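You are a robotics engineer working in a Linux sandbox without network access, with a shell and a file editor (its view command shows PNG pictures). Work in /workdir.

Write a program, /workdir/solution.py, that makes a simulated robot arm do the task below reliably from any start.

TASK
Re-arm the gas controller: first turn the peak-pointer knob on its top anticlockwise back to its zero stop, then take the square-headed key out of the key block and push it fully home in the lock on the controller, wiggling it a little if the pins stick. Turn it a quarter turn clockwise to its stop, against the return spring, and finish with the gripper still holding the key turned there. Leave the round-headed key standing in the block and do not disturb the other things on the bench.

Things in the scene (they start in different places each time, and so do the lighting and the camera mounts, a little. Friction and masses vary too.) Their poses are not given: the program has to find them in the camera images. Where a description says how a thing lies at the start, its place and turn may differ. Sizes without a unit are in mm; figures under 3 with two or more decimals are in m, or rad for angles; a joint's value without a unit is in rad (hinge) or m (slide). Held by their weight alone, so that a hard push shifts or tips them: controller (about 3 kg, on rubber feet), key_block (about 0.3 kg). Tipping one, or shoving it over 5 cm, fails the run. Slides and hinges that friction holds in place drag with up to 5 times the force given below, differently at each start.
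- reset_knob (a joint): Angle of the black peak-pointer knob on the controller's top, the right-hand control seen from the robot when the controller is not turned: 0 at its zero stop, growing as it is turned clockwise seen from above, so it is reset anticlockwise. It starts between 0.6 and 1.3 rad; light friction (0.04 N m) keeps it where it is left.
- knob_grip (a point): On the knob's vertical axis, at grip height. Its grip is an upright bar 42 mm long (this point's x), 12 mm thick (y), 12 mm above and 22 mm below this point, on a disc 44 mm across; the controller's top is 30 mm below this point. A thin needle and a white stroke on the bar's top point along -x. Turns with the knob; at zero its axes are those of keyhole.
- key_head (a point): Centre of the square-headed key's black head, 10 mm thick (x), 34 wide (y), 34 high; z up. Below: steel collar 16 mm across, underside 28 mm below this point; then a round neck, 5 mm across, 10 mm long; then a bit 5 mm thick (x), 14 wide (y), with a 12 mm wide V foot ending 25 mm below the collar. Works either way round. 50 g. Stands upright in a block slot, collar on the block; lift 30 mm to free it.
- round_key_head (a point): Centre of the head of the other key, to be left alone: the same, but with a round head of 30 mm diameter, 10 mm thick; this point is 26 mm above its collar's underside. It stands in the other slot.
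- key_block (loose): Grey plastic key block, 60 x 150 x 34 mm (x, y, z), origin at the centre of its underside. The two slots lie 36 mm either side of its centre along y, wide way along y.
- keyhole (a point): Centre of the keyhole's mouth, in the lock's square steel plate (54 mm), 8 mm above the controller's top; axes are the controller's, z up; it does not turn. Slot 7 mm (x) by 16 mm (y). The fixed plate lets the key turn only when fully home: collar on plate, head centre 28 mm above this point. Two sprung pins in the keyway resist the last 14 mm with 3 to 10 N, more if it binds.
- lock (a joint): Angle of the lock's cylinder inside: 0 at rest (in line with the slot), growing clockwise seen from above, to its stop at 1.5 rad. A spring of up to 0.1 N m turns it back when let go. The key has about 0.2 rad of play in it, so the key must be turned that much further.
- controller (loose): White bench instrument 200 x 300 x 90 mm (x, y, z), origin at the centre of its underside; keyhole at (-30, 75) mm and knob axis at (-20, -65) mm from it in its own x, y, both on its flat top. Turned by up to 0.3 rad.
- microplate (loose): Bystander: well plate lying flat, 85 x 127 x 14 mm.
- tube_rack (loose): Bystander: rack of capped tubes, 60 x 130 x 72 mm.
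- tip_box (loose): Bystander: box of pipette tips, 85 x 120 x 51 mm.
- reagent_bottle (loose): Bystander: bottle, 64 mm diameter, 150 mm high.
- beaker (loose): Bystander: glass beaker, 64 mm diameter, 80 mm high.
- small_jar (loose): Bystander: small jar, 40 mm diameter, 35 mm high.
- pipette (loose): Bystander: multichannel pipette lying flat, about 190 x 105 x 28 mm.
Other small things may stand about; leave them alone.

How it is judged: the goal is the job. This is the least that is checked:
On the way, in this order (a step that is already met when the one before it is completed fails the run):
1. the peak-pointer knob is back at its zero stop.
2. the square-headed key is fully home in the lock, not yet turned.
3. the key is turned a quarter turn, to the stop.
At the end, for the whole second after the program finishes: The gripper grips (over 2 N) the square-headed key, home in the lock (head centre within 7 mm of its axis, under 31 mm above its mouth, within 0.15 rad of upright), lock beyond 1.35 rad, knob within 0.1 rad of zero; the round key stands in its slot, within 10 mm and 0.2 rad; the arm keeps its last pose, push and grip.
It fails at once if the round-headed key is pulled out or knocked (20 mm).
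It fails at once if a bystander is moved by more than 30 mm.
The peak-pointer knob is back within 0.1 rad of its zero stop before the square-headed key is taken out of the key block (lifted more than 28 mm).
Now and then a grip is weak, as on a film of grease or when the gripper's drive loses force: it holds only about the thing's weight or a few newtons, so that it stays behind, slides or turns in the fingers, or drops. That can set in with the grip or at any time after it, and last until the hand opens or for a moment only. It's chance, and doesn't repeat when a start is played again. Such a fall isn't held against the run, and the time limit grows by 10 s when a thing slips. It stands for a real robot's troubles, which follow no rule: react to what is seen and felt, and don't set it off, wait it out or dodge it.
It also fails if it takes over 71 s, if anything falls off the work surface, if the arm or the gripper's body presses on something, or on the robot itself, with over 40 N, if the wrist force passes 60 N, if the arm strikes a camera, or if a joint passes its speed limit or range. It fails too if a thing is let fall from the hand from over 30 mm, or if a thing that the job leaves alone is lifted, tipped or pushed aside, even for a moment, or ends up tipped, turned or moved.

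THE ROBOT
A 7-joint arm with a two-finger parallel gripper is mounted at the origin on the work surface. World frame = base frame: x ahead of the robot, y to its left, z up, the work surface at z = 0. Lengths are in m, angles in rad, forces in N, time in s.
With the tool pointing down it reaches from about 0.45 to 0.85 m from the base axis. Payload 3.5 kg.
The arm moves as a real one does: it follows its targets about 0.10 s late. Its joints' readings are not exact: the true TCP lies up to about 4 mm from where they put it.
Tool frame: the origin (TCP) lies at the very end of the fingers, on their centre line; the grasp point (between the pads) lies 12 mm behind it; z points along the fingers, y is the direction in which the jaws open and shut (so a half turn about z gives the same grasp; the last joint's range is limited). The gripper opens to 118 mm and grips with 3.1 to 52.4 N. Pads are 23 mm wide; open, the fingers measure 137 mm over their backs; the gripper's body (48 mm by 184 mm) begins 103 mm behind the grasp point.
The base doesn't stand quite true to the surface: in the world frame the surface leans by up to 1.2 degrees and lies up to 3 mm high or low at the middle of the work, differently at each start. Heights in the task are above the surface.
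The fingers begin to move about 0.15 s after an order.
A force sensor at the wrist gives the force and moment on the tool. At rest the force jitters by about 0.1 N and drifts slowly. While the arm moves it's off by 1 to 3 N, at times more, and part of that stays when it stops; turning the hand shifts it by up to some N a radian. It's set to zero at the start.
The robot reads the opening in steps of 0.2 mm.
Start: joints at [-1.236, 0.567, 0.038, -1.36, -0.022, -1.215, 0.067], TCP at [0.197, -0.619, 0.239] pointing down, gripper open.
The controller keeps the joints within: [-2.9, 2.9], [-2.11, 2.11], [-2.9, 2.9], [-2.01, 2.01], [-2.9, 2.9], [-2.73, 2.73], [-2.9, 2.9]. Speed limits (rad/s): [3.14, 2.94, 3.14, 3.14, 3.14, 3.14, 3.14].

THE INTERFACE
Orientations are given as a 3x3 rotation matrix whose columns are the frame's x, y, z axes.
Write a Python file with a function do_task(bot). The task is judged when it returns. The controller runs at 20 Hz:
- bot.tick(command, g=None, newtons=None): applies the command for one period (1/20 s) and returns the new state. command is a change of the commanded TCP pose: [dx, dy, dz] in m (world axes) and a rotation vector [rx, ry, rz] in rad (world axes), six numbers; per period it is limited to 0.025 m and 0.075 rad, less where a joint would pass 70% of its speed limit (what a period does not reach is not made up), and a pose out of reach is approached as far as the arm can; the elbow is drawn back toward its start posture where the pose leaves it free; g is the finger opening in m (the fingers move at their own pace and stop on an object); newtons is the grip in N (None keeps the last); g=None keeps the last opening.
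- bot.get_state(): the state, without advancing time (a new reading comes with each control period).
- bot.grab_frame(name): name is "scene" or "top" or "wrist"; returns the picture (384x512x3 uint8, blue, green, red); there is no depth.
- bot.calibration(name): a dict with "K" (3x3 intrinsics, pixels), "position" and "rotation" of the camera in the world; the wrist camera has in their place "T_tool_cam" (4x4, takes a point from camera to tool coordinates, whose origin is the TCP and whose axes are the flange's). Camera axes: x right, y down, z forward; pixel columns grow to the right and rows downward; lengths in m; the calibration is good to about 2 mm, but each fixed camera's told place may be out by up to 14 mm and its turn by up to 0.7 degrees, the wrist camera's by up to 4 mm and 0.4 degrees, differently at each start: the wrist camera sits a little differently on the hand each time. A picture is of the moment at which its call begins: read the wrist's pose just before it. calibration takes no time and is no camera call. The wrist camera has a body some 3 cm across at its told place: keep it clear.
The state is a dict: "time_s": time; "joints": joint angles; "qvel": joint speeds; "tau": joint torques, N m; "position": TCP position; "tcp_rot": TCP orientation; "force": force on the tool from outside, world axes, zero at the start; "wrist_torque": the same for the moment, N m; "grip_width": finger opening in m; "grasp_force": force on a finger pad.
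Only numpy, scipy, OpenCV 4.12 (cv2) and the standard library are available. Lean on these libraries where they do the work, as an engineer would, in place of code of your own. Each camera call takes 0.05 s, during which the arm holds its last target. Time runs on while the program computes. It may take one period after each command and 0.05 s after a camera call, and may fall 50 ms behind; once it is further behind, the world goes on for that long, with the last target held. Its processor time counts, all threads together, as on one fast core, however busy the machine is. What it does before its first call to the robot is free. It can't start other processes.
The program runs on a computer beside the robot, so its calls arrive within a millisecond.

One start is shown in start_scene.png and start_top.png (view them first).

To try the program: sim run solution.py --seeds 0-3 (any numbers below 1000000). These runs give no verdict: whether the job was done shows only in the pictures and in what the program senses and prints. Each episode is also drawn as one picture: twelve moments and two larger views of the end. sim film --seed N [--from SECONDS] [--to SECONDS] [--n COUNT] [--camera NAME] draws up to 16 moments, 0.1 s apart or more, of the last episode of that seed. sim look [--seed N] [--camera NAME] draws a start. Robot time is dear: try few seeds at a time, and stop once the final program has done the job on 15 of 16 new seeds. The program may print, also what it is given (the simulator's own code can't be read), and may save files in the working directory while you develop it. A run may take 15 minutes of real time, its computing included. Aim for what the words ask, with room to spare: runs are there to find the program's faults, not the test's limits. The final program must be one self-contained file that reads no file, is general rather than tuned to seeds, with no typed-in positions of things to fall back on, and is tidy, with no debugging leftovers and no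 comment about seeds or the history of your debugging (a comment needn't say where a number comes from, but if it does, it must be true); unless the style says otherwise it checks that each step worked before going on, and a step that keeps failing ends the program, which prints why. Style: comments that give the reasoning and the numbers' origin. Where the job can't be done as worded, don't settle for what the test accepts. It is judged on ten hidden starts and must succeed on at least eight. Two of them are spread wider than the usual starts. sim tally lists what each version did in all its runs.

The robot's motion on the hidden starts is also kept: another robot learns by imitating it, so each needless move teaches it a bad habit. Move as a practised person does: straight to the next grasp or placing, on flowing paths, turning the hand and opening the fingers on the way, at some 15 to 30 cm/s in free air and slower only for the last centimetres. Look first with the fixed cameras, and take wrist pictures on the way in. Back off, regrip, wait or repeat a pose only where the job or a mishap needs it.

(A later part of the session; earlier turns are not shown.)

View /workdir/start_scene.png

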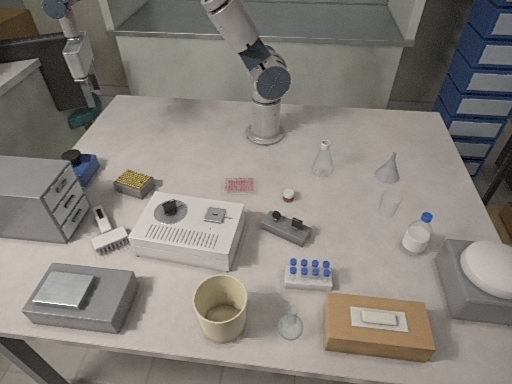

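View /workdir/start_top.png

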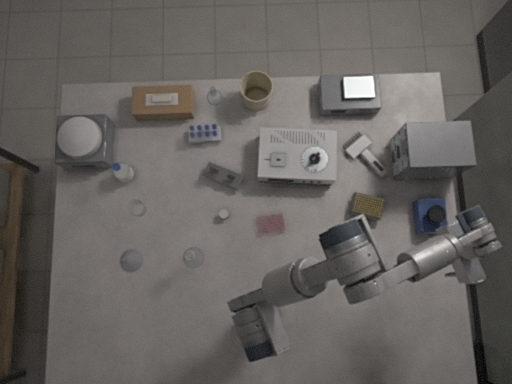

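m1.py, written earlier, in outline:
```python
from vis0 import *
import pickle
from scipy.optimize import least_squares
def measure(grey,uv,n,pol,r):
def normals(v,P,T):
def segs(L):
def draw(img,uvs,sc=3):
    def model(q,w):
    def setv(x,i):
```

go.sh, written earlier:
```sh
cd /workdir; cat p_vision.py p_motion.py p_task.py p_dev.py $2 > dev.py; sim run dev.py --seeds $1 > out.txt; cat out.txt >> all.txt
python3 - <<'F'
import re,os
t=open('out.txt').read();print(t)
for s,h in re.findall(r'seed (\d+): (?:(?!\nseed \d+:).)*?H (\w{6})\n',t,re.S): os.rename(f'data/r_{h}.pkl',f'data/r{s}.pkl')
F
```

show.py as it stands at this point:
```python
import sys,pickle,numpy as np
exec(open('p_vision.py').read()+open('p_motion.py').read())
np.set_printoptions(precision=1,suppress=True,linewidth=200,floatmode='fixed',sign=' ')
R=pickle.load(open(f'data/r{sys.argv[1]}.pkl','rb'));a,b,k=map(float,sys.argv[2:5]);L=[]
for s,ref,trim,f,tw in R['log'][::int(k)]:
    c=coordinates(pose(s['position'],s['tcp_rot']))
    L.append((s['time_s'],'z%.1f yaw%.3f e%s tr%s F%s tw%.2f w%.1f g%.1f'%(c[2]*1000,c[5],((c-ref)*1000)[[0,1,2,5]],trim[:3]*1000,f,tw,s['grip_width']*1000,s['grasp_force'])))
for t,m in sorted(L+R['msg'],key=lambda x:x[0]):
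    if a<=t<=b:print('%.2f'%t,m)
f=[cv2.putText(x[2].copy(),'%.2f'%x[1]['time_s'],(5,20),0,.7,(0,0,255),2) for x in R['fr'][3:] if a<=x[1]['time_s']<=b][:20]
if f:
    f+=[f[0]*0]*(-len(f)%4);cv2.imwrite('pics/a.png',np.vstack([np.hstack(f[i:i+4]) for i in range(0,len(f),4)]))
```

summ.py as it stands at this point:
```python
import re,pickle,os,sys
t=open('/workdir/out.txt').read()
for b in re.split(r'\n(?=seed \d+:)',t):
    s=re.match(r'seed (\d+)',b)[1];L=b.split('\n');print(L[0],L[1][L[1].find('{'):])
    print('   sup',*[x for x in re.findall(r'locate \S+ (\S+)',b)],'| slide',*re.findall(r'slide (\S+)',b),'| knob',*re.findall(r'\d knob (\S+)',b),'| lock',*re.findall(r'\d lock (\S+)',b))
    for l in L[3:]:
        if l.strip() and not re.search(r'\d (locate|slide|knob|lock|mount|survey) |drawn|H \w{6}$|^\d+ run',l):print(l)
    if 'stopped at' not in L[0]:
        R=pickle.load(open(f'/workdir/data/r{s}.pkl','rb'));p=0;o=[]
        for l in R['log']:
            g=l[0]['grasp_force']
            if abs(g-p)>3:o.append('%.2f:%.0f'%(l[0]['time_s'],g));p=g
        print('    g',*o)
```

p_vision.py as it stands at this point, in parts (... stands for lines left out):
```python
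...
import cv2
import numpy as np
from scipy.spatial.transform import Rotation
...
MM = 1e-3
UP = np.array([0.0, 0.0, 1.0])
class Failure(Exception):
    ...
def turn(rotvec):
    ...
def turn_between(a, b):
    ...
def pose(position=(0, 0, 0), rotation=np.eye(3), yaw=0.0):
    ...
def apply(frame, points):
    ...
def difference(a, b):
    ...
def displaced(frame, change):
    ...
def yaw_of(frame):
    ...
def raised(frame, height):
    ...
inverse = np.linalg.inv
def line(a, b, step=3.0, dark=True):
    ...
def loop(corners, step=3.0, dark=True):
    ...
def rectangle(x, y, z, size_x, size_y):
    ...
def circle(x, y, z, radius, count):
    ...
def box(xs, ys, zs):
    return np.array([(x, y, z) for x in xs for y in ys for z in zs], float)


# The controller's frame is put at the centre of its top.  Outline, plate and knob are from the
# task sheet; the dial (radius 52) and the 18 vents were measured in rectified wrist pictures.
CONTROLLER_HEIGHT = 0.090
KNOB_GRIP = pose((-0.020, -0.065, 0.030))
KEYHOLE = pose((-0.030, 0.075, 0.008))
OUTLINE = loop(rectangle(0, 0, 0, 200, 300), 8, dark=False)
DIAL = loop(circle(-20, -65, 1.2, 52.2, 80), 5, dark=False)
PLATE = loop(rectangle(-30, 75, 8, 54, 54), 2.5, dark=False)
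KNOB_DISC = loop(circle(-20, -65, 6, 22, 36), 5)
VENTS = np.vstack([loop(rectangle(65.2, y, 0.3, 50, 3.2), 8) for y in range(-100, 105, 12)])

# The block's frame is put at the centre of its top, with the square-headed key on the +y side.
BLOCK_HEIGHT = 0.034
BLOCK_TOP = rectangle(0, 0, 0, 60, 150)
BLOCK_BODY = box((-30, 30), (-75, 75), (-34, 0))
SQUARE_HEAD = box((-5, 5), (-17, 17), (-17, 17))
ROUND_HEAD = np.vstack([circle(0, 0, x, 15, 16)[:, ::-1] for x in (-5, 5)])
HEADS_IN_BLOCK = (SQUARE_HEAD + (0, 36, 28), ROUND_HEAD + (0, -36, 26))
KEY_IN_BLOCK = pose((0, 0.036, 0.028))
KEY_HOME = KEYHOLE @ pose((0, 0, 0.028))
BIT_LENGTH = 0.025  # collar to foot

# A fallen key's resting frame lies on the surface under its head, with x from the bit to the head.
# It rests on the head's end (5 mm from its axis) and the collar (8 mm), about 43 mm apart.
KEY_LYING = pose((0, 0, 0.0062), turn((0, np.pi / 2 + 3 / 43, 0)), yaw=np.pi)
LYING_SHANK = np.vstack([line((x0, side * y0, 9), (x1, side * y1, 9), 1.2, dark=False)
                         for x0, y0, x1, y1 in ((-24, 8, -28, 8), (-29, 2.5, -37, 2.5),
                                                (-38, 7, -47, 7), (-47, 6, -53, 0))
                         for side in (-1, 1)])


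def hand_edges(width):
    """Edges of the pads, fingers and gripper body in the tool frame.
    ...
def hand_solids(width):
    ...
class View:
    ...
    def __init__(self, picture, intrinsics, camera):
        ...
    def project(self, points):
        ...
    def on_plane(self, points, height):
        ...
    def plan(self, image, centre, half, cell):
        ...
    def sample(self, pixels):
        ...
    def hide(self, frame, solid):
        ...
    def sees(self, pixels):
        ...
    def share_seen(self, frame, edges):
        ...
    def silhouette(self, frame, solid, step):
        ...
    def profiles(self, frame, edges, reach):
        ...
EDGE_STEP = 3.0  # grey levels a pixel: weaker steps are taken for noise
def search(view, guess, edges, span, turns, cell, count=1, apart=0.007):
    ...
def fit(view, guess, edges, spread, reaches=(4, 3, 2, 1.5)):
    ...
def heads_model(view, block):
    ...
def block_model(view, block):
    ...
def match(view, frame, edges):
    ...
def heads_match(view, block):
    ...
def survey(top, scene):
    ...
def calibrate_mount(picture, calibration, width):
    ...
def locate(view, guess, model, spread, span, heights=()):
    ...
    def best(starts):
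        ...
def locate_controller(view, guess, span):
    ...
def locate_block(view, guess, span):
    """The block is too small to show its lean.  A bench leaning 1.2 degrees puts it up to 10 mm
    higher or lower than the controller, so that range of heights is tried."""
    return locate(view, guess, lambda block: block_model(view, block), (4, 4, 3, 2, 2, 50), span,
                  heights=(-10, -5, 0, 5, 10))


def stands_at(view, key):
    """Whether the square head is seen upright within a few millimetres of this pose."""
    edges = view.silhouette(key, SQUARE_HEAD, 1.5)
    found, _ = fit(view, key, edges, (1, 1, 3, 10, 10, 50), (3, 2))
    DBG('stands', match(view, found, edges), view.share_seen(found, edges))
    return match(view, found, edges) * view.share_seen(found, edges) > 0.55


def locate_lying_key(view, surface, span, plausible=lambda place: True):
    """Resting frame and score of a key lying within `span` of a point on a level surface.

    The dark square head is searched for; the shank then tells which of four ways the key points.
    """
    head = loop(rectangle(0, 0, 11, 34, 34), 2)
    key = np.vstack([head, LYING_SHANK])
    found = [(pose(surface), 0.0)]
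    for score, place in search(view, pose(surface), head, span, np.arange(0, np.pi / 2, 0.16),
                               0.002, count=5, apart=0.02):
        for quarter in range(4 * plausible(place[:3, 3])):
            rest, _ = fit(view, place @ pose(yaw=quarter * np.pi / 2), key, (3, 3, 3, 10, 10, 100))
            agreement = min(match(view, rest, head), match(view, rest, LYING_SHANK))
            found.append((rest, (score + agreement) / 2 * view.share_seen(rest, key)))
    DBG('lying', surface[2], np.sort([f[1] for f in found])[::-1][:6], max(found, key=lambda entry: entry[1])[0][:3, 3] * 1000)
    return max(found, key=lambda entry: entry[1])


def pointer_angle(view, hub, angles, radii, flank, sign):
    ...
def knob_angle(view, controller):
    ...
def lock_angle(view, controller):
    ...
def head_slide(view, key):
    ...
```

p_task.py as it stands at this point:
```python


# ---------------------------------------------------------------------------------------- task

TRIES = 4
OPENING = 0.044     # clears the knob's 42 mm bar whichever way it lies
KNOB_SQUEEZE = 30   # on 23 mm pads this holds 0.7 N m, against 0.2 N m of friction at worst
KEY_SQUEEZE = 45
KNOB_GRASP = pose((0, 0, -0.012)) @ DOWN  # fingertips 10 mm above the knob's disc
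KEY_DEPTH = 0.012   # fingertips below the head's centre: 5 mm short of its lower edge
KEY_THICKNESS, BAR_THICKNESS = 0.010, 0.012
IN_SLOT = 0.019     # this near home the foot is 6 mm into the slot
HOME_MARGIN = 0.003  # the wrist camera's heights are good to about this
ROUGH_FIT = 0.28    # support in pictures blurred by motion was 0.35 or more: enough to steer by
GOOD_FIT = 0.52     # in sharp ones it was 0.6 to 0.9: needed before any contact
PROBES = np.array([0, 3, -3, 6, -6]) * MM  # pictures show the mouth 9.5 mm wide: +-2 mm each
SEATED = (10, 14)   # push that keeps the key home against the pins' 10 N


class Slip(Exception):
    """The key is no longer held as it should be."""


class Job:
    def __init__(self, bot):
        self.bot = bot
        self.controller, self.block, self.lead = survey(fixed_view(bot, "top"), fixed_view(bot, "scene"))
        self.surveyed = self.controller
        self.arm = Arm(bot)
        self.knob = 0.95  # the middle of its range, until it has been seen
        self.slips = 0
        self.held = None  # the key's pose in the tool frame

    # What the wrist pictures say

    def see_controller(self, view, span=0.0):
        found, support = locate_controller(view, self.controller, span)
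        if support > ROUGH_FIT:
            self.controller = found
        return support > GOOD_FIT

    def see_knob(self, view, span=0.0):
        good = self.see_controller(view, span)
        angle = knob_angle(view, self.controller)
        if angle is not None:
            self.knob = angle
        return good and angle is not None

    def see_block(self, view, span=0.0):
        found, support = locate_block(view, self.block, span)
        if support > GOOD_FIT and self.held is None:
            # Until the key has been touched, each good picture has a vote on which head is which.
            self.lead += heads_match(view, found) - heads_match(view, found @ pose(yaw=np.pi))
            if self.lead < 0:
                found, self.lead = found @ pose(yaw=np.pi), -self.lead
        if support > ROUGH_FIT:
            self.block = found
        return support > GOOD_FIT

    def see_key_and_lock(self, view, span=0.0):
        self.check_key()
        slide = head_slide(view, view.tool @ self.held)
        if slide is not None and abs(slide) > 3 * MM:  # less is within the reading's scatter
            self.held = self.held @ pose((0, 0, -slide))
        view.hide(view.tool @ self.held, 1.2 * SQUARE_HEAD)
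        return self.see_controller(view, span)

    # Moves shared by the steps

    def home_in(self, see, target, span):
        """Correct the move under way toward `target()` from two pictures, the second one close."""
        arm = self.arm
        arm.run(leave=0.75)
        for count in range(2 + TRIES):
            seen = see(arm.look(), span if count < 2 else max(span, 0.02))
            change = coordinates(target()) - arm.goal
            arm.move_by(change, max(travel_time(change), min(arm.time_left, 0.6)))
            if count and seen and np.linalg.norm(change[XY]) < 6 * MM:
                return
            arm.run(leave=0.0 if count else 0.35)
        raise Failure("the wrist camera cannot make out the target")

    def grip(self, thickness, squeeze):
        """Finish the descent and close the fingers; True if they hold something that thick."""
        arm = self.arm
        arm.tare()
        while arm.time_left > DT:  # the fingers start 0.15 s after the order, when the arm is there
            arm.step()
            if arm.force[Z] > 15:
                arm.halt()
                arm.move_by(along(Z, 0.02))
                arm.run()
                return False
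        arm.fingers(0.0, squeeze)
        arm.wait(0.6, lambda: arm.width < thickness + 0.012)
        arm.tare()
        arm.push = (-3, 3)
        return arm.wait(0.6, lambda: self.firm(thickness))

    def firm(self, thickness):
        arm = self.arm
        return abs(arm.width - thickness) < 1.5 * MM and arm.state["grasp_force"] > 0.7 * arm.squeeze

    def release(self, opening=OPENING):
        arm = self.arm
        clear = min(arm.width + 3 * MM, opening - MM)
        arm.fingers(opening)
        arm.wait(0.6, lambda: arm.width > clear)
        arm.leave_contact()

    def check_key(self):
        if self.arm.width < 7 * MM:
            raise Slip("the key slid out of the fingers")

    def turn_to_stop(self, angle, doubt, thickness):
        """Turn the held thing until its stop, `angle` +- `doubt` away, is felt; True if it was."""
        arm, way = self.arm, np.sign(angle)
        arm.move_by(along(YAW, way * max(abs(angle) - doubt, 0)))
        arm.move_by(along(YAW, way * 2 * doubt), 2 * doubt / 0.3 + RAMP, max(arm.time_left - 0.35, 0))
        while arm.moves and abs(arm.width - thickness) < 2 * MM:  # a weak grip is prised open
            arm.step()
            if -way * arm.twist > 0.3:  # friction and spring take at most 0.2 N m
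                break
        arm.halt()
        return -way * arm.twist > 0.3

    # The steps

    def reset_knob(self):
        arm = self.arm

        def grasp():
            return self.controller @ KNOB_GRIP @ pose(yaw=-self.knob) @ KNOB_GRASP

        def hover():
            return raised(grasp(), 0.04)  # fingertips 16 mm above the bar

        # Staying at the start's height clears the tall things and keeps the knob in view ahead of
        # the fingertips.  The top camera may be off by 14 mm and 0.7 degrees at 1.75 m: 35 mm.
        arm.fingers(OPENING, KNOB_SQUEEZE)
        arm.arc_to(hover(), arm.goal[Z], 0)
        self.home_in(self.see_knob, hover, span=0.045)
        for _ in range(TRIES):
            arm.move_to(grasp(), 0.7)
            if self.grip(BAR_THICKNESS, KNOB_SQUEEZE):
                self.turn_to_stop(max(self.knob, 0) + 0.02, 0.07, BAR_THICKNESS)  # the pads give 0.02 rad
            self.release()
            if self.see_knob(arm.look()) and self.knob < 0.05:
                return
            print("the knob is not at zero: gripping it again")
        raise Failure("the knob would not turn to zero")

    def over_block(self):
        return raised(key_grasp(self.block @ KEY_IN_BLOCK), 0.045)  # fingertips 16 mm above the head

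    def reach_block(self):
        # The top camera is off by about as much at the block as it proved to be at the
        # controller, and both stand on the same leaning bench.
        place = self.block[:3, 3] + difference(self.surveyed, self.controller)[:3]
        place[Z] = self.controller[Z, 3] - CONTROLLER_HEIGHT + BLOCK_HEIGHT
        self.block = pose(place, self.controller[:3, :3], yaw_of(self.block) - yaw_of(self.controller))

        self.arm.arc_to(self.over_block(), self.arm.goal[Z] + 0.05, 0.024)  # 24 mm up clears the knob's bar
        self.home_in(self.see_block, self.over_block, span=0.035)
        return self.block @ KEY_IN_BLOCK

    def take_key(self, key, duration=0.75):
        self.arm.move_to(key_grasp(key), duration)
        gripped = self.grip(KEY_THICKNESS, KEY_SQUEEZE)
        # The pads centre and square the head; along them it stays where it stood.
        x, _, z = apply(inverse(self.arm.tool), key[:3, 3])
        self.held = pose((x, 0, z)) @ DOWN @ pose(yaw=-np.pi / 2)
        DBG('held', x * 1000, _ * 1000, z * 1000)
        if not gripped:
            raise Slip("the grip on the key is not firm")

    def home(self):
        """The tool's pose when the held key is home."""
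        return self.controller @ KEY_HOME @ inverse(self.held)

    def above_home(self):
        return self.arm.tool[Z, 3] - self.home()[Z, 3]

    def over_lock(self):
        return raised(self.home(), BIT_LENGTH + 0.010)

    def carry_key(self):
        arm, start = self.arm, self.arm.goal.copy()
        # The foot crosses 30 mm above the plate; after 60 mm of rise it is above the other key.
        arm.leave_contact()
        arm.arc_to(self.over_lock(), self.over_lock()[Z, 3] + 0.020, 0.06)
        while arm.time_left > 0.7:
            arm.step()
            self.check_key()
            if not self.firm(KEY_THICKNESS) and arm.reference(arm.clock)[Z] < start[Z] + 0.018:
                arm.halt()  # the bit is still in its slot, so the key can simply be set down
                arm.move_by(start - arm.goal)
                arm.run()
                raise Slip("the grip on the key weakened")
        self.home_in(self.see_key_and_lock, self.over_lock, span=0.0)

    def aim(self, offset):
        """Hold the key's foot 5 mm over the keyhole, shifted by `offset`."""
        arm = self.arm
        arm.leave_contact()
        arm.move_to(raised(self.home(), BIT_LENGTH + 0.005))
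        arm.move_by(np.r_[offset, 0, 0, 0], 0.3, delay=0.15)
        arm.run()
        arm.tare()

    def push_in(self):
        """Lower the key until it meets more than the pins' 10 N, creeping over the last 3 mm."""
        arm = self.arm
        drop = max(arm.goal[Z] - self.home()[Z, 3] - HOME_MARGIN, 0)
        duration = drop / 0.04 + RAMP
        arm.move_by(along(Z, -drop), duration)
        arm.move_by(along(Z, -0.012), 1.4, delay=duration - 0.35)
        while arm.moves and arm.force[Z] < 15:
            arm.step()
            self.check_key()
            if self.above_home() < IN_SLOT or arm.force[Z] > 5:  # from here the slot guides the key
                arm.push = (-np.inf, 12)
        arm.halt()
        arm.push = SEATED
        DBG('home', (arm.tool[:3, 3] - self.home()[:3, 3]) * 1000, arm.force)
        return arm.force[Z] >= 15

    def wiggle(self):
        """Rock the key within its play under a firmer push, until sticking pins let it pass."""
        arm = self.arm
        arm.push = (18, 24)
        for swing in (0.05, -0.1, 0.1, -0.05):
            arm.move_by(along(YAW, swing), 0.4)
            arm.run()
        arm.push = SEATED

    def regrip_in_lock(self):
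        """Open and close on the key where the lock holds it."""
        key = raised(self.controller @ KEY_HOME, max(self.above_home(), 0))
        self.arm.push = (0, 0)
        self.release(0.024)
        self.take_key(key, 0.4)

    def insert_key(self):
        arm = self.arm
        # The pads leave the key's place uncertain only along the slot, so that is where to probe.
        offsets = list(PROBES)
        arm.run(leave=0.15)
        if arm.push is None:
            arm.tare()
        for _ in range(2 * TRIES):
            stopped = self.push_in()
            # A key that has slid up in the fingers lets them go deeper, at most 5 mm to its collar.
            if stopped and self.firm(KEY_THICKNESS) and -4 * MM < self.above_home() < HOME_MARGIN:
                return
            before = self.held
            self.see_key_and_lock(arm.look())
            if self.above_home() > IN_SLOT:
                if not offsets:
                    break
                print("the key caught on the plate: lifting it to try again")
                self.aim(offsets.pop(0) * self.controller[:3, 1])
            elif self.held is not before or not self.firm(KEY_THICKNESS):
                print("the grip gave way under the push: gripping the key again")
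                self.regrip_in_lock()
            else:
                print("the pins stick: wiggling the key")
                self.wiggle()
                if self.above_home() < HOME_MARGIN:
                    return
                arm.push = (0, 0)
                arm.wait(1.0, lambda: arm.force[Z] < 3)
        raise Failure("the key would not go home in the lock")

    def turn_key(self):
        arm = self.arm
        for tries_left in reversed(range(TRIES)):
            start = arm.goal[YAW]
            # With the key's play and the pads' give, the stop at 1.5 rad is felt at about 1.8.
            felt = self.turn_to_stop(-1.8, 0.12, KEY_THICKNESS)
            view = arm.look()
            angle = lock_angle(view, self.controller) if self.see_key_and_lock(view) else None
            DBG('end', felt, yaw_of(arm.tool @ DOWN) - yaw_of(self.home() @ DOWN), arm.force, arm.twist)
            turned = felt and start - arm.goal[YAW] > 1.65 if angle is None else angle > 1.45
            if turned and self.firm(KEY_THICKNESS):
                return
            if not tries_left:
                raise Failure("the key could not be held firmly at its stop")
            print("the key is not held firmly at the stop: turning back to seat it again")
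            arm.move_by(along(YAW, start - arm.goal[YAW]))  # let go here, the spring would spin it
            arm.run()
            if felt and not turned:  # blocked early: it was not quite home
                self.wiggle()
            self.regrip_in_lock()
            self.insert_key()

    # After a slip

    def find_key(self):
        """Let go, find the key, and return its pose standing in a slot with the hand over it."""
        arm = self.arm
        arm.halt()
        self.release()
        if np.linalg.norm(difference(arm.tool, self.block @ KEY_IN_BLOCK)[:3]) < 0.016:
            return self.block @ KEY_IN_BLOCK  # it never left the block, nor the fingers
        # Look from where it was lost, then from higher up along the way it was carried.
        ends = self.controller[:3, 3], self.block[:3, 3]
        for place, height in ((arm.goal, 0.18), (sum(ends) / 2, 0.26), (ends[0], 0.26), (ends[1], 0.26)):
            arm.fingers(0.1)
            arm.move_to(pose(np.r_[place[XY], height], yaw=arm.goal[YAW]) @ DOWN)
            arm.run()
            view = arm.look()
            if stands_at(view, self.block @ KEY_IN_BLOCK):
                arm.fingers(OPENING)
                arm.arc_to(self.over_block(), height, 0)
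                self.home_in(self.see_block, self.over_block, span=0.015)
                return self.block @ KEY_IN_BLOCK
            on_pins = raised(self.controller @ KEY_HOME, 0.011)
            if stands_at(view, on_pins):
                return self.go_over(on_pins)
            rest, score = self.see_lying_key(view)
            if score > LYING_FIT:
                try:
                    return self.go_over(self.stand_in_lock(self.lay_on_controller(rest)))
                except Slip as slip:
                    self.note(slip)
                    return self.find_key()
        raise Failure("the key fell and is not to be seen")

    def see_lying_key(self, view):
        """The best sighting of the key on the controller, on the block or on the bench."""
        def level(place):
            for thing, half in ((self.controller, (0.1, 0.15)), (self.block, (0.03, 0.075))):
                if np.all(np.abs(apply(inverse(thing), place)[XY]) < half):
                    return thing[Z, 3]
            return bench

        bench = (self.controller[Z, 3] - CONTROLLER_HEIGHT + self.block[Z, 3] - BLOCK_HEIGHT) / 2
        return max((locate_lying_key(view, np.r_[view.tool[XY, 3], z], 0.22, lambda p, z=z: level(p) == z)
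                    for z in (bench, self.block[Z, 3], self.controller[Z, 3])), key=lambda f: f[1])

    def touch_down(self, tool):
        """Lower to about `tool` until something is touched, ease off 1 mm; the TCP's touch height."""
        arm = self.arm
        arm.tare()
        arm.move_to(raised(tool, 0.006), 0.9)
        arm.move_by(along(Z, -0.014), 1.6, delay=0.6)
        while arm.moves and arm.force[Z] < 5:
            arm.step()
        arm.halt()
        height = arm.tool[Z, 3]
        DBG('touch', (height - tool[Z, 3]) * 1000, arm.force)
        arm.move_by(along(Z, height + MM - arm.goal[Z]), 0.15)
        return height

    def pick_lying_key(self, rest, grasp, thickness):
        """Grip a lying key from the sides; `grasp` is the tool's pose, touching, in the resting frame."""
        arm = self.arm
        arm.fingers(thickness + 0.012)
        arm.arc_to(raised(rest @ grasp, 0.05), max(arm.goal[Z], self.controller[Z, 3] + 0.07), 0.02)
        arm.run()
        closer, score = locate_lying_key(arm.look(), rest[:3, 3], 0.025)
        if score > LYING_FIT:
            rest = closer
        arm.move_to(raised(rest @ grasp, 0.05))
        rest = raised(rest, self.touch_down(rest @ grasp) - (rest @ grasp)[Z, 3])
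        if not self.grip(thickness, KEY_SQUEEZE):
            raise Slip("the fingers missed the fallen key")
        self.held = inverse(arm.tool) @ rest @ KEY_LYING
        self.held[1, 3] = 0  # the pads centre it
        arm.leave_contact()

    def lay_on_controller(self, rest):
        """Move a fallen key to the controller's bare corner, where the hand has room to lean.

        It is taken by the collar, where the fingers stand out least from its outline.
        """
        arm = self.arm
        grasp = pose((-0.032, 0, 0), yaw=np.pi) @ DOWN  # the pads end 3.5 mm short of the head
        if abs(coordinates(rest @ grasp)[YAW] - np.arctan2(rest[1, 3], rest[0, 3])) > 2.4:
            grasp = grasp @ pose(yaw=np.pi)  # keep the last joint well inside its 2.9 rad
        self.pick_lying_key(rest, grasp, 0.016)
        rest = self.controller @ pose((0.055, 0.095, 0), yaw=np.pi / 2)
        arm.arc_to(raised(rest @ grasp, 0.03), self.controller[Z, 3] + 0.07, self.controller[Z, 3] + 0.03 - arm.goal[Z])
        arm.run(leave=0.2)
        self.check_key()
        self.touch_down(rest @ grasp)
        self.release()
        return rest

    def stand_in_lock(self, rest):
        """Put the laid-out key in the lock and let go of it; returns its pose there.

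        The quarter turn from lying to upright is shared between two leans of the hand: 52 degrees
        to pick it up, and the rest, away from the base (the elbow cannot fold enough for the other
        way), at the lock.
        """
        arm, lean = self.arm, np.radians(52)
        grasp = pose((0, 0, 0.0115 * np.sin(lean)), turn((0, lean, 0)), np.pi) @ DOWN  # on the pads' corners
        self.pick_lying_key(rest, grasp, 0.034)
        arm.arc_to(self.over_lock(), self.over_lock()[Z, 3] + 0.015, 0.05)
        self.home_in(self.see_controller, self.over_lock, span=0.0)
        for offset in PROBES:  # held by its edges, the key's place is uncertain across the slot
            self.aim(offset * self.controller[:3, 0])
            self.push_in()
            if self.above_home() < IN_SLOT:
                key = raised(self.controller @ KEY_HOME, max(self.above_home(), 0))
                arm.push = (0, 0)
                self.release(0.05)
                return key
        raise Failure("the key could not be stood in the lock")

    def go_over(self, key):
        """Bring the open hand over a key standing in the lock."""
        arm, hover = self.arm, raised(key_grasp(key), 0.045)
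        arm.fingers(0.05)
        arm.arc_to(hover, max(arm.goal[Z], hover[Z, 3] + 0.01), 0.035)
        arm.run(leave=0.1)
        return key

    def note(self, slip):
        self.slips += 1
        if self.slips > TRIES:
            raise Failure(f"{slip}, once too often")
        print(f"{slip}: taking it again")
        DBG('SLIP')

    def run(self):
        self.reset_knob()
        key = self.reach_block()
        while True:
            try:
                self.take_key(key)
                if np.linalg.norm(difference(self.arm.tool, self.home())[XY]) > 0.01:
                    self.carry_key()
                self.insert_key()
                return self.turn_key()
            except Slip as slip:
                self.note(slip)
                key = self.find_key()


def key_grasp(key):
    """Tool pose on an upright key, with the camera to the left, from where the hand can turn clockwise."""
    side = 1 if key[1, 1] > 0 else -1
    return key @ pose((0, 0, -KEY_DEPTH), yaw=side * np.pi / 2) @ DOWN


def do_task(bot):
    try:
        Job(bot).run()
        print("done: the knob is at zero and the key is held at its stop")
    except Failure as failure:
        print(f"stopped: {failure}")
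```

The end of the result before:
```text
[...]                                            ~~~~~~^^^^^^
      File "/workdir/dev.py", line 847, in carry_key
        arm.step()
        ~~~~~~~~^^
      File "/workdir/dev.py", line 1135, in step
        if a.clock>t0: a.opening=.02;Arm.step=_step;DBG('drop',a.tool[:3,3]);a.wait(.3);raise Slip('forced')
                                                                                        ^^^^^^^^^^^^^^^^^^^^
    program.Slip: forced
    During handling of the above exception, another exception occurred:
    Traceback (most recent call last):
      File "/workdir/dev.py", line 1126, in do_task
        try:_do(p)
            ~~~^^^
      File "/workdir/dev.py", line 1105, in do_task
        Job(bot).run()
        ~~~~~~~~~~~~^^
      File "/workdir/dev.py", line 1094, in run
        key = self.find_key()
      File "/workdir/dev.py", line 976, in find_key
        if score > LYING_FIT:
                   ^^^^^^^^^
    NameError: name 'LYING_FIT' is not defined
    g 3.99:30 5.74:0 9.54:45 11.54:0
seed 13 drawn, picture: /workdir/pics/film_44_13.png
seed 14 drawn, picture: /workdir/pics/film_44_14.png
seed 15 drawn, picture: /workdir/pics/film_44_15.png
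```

```bash
cd /workdir; cat > t6.py <<'E'
import sys,pickle,numpy as np
DBG=lambda *a:print(*a)
exec(open('p_vision.py').read()+open('p_motion.py').read())
from m1 import draw
o=[]
for s,z in((13,.003),(14,.092),(15,.09)):
    R=pickle.load(open(f'data/r{s}.pkl','rb'));n,st,img=R['fr'][-4];T=pose(st['position'],st['tcp_rot']);v=View(img,R['cal']['wrist']['K'],T@R['mount'])
    for b in hand_solids(st['grip_width']):v.hide(T,b)
    r,sc=locate_lying_key(v,np.r_[T[:2,3],z],.22);uv=v.project(apply(r,np.vstack([loop(rectangle(0,0,11,34,34),2),LYING_SHANK])[:,:3]))
    im=draw(img,[uv],5);o.append(np.hstack([cv2.resize(img,(768,576)),cv2.getRectSubPix(im,(576,576),tuple(uv.mean(0)*5)),cv2.resize(R['fr'][-2][2][100:330,120:350],(576,576))]))
cv2.imwrite('pics/a.png',np.vstack(o))
E
python3 t6.py
```

View /workdir/pics/a.png

```text
lying 0.003 [0.85 0.54 0.54 0.53 0.53 0.52] [572.32 201.99  -0.74]
lying 0.092 [0.81 0.62 0.61 0.61 0.57 0.57] [564.96  34.03  92.6 ]
lying 0.09 [0.63 0.63 0.63 0.53 0.51 0.49] [ 530.07 -135.47   87.37]
```

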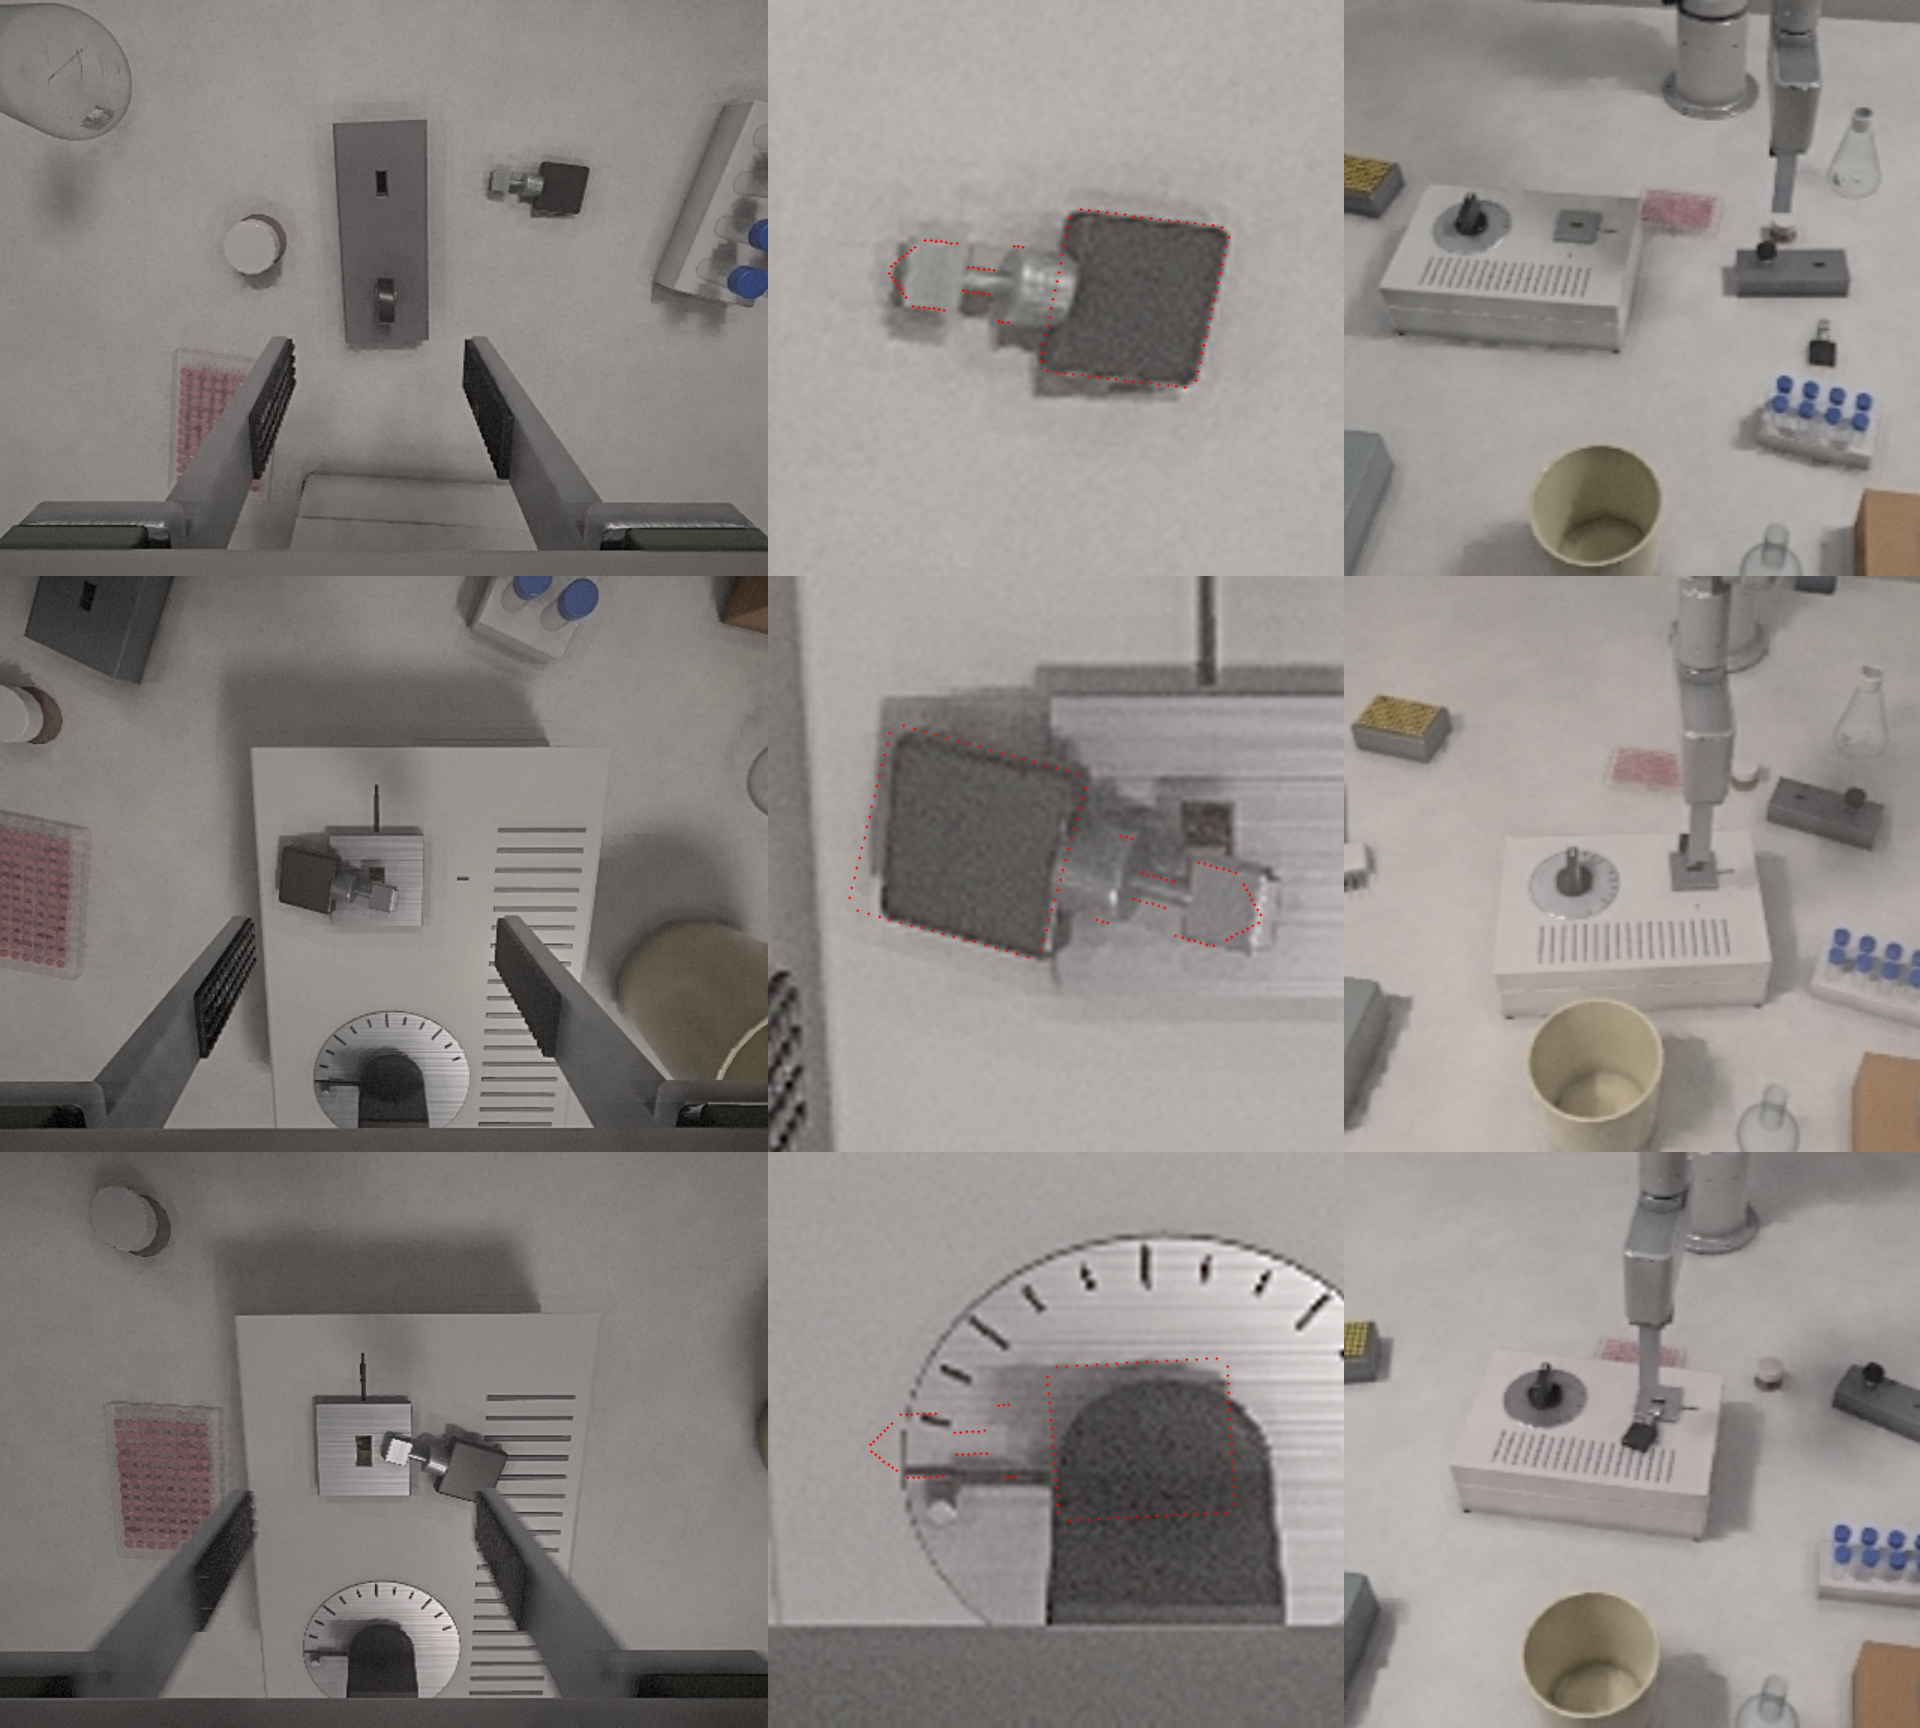

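```bash
cd /workdir; cat > ed.py <<'E'
def edit(f,*pairs):
    s=open(f).read()
    for a,b in pairs:
        assert a in s,a
        s=s.replace(a,b)
    open(f,'w').write(s)
E
python3 - <<'E'
from ed import edit
edit('p_vision.py',('''((-24, 8, -28, 8), (-29, 2.5, -37, 2.5),
                                                (-38, 7, -47, 7), (-47, 6, -53, 0))''','''((-19, 8, -28, 8), (-29, 2.5, -37, 2.5),
                                                (-38, 7, -50, 7), (-51, 6, -53, 0))'''),
('''def stands_at(view, key):
    """Whether the square head is seen upright within a few millimetres of this pose."""''','''def standing_match(view, key):
    """How well (up to 1) the picture shows the square head upright at about this pose."""'''),
(" * view.share_seen(found, edges) > 0.55"," * view.share_seen(found, edges)"),("count=5, apart=0.02","count=8, apart=0.01"))
edit('p_task.py',("PROBES = ","LYING_FIT = 0.66    # a lying key in plain view scored about 0.8, other things under 0.6\nPROBES = "),
("stands_at(view, self.block @ KEY_IN_BLOCK):","standing_match(view, self.block @ KEY_IN_BLOCK) > 0.42:  # an empty slot gave 0.2"),
('''            on_pins = raised(self.controller @ KEY_HOME, 0.011)
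            if stands_at(view, on_pins):
                return self.go_over(on_pins)
''',''),
('''                    return self.find_key()
''','''                    return self.find_key()
            on_pins = raised(self.controller @ KEY_HOME, 0.011)
            if standing_match(view, on_pins) > 0.6:  # the bare brushed plate gave 0.45
                return self.go_over(on_pins)
'''),
('''        def level(place):
''','''        def level(place):
            if np.linalg.norm(apply(inverse(self.controller @ KNOB_GRIP), place)[XY]) < 0.035:
                return None  # the black knob can pass for the head
'''))
E
bash go.sh 13-15 x_drop.py >/dev/null; python3 summ.py; grep drawn out.txt
```

```text
seed 13: ran (36.47 s, 0.77 s of it while the program computed) {'wrist_N': 35.72, 'joint_speed': 0.73}
   sup 0.817 0.839 0.833 0.735 0.769 | slide | knob 1.38 1.305 0.013 | lock
    9.24 held 0.455 0.543 -11.819
    10.14 drop [0.45 0.16 0.17]
    forced: taking it again
    10.44 SLIP
    10.99 stands 0.176 0.9
    11.05 lying 0.003 [0.69 0.64 0.61 0.59 0.58 0.56] [353.41  15.64  -4.35]
    11.05 lying 0.037 [0.54 0.52 0.51 0.5  0.49 0.49] [465.42 127.49  37.22]
    11.10 lying 0.092 [0.] [458.27  47.79  92.24]
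    14.92 lying -0.004 [0.36 0.36 0.31 0.29 0.27 0.25] [351.86  -5.61  -6.56]
    16.32 touch 18.275 [ 2.27 -0.63 18.84]
    the fingers missed the fallen key: taking it again
    16.77 SLIP
    18.12 stands 0.637 0.17
    18.19 lying 0.003 [0.76 0.7  0.66 0.66 0.64 0.62] [507.31 -30.6    8.99]
    18.19 lying 0.037 [0.55 0.53 0.44 0.4  0.  ] [467.76 139.5   34.62]
    18.19 lying 0.092 [0.43 0.42 0.41 0.39 0.  ] [ 484.03 -117.2    99.34]
    20.86 lying 0.009 [0.39 0.36 0.34 0.31 0.31 0.24] [514.46 -31.57   4.89]
    23.16 touch 3.21 [0.71 0.17 0.94]
    the fingers missed the fallen key: taking it again
    23.86 SLIP
    25.26 stands 0.389 0.7
    25.26 lying 0.003 [0.84 0.62 0.59 0.57 0.55 0.54] [506.37 -28.65  -1.95]
    25.32 lying 0.037 [0.6  0.56 0.51 0.47 0.  ] [440.66 133.34  34.28]
    25.32 lying 0.092 [0.52 0.42 0.4  0.4  0.39 0.39] [ 581.73 -185.6    99.06]
    26.43 lying -0.002 [0.32 0.29 0.28 0.24 0.24 0.23] [511.54 -38.3   -0.59]
    28.63 touch 4.043 [-0.2   1.01 12.8 ]
    the fingers missed the fallen key: taking it again
    29.33 SLIP
    30.83 stands 0.352 0.78
    30.83 lying 0.003 [0.87 0.63 0.63 0.63 0.61 0.56] [498.74 -23.04  -7.15]
    30.90 lying 0.037 [0.63 0.57 0.51 0.46 0.  ] [441.21 133.63  34.83]
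    30.95 lying 0.092 [0.55 0.52 0.43 0.43 0.41 0.41] [ 581.55 -185.22   99.95]
    32.37 lying -0.007 [0.6  0.39 0.36 0.34 0.3  0.3 ] [499.72 -22.93  -4.46]
    34.27 touch 8.724 [-2.41  2.34 25.03]
    stopped: the fingers missed the fallen key, once too often
    g 3.74:30 5.59:0 9.24:45 10.34:0 16.32:9 16.37:22 16.42:14 16.52:11 16.57:0 24.26:5 24.66:0 28.63:6 28.73:11 28.78:0 34.27:13 34.42:0
seed 14: ran (20.44 s, 0.19 s of it while the program computed) {'wrist_N': 49.49, 'joint_speed': 0.6}
   sup 0.862 0.834 0.801 0.587 0.681 0.885 0.851 0.876 | slide 0.0 0.0 0.5 | knob 1.059 1.083 -0.004 | lock 1.514
    9.38 held 0.526 0.166 -12.063
    11.03 drop [0.59 0.04 0.17]
    forced: taking it again
    11.33 SLIP
    12.08 stands 0.445 0.52
    12.08 lying 0.001 [0.] [604.56  38.5    0.67]
    12.08 lying 0.033 [0.] [604.56  38.5   32.97]
    12.14 lying 0.092 [0.58 0.56 0.54 0.53 0.51 0.46] [590.5   52.45  86.72]
    12.14 stands 0.799 1.0
    14.19 held 0.005 0.596 -13.765
    15.04 home [1.11 0.21 3.35] [-5.65  1.34 22.03]
    the pins stick: wiggling the key
    18.99 end True -1.815 [-4.62  0.07 15.85] 0.36
    done: the knob is at zero and the key is held at its stop
    g 4.38:30 6.03:0 9.38:45 11.23:0 11.53:3 11.58:0 14.19:45
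seed 15: ran (33.16 s, 0.76 s of it while the program computed) {'wrist_N': 32.61, 'joint_speed': 0.7}
   sup 0.362 0.707 0.747 0.382 0.569 | slide | knob 0.975 1.154 -0.013 | lock
    9.54 held 2.424 0.943 -11.891
    11.34 drop [0.51 0.06 0.17]
    forced: taking it again
    11.64 SLIP
    12.29 stands 0.0 0.0
    12.29 lying 0.0 [0.52 0.52 0.51 0.46 0.43 0.42] [341.9  -90.73   5.14]
    12.34 lying 0.035 [0.] [526.56 -13.89  35.01]
    12.34 lying 0.09 [0.62 0.59 0.53 0.48 0.48 0.46] [512.64   5.23  80.85]
    12.34 stands 0.456 1.0
    13.44 stands 0.0 0.0
    13.44 lying 0.0 [0.69 0.66 0.64 0.49 0.47 0.44] [382.12 -97.87  -3.17]
    13.51 lying 0.035 [0.55 0.53 0.52 0.49 0.47 0.41] [382.56 276.05  33.82]
    13.51 lying 0.09 [0.] [479.1  103.57  89.69]
    15.62 lying -0.003 [0.44 0.41 0.33 0.32 0.32 0.31] [382.48 -81.8  -17.02]
    16.77 touch 12.921 [-0.69  0.56 11.31]
    the fingers missed the fallen key: taking it again
    17.48 SLIP
    18.88 stands 0.0 0.0
    18.93 lying 0.0 [0.63 0.63 0.61 0.59 0.59 0.59] [385.3  -97.41  -0.11]
    18.93 lying 0.035 [0.] [387.85 -65.46  35.01]
    18.98 lying 0.09 [0.73 0.57 0.52 0.52 0.47 0.46] [593.61 -24.79  85.4 ]
    21.50 lying 0.085 [0.79 0.69 0.51 0.46 0.46 0.44] [587.11 -21.5   88.8 ]
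    22.80 touch 10.91 [-0.57  0.37  9.33]
    the fingers missed the fallen key: taking it again
    23.50 SLIP
    24.55 stands 0.0 0.0
    24.55 lying 0.0 [0.] [563.68 -11.54   0.35]
    24.55 lying 0.035 [0.] [563.68 -11.54  35.01]
    24.61 lying 0.09 [0.91 0.8  0.66 0.56 0.53 0.5 ] [585.66 -21.31  87.71]
    25.57 lying 0.088 [0.88 0.79 0.61 0.54 0.49 0.48] [585.42 -21.85  88.89]
    26.77 touch 11.356 [-0.05  0.29  9.73]
    the fingers missed the fallen key: taking it again
    27.48 SLIP
    28.57 stands 0.0 0.0
    28.57 lying 0.0 [0.] [561.31 -10.09   0.35]
    28.57 lying 0.035 [0.] [561.31 -10.09  35.01]
    28.63 lying 0.09 [0.92 0.83 0.74 0.55 0.5  0.47] [578.37 -41.2   88.51]
    29.86 lying 0.089 [0.81 0.79 0.73 0.55 0.44 0.44] [578.49 -41.49  88.82]
    31.01 touch 12.729 [-0.74 -1.21  6.96]
    stopped: the fingers missed the fallen key, once too often
    g 3.99:30 5.74:0 9.54:45 11.54:0 16.77:6 16.82:11 16.93:1 22.80:5 22.95:0 26.77:5 26.82:9 26.93:1 27.57:5 27.88:0 31.01:3 31.06:7 31.16:2
seed 13 drawn, picture: /workdir/pics/film_47_13.png
seed 14 drawn, picture: /workdir/pics/film_47_14.png
seed 15 drawn, picture: /workdir/pics/film_47_15.png
```

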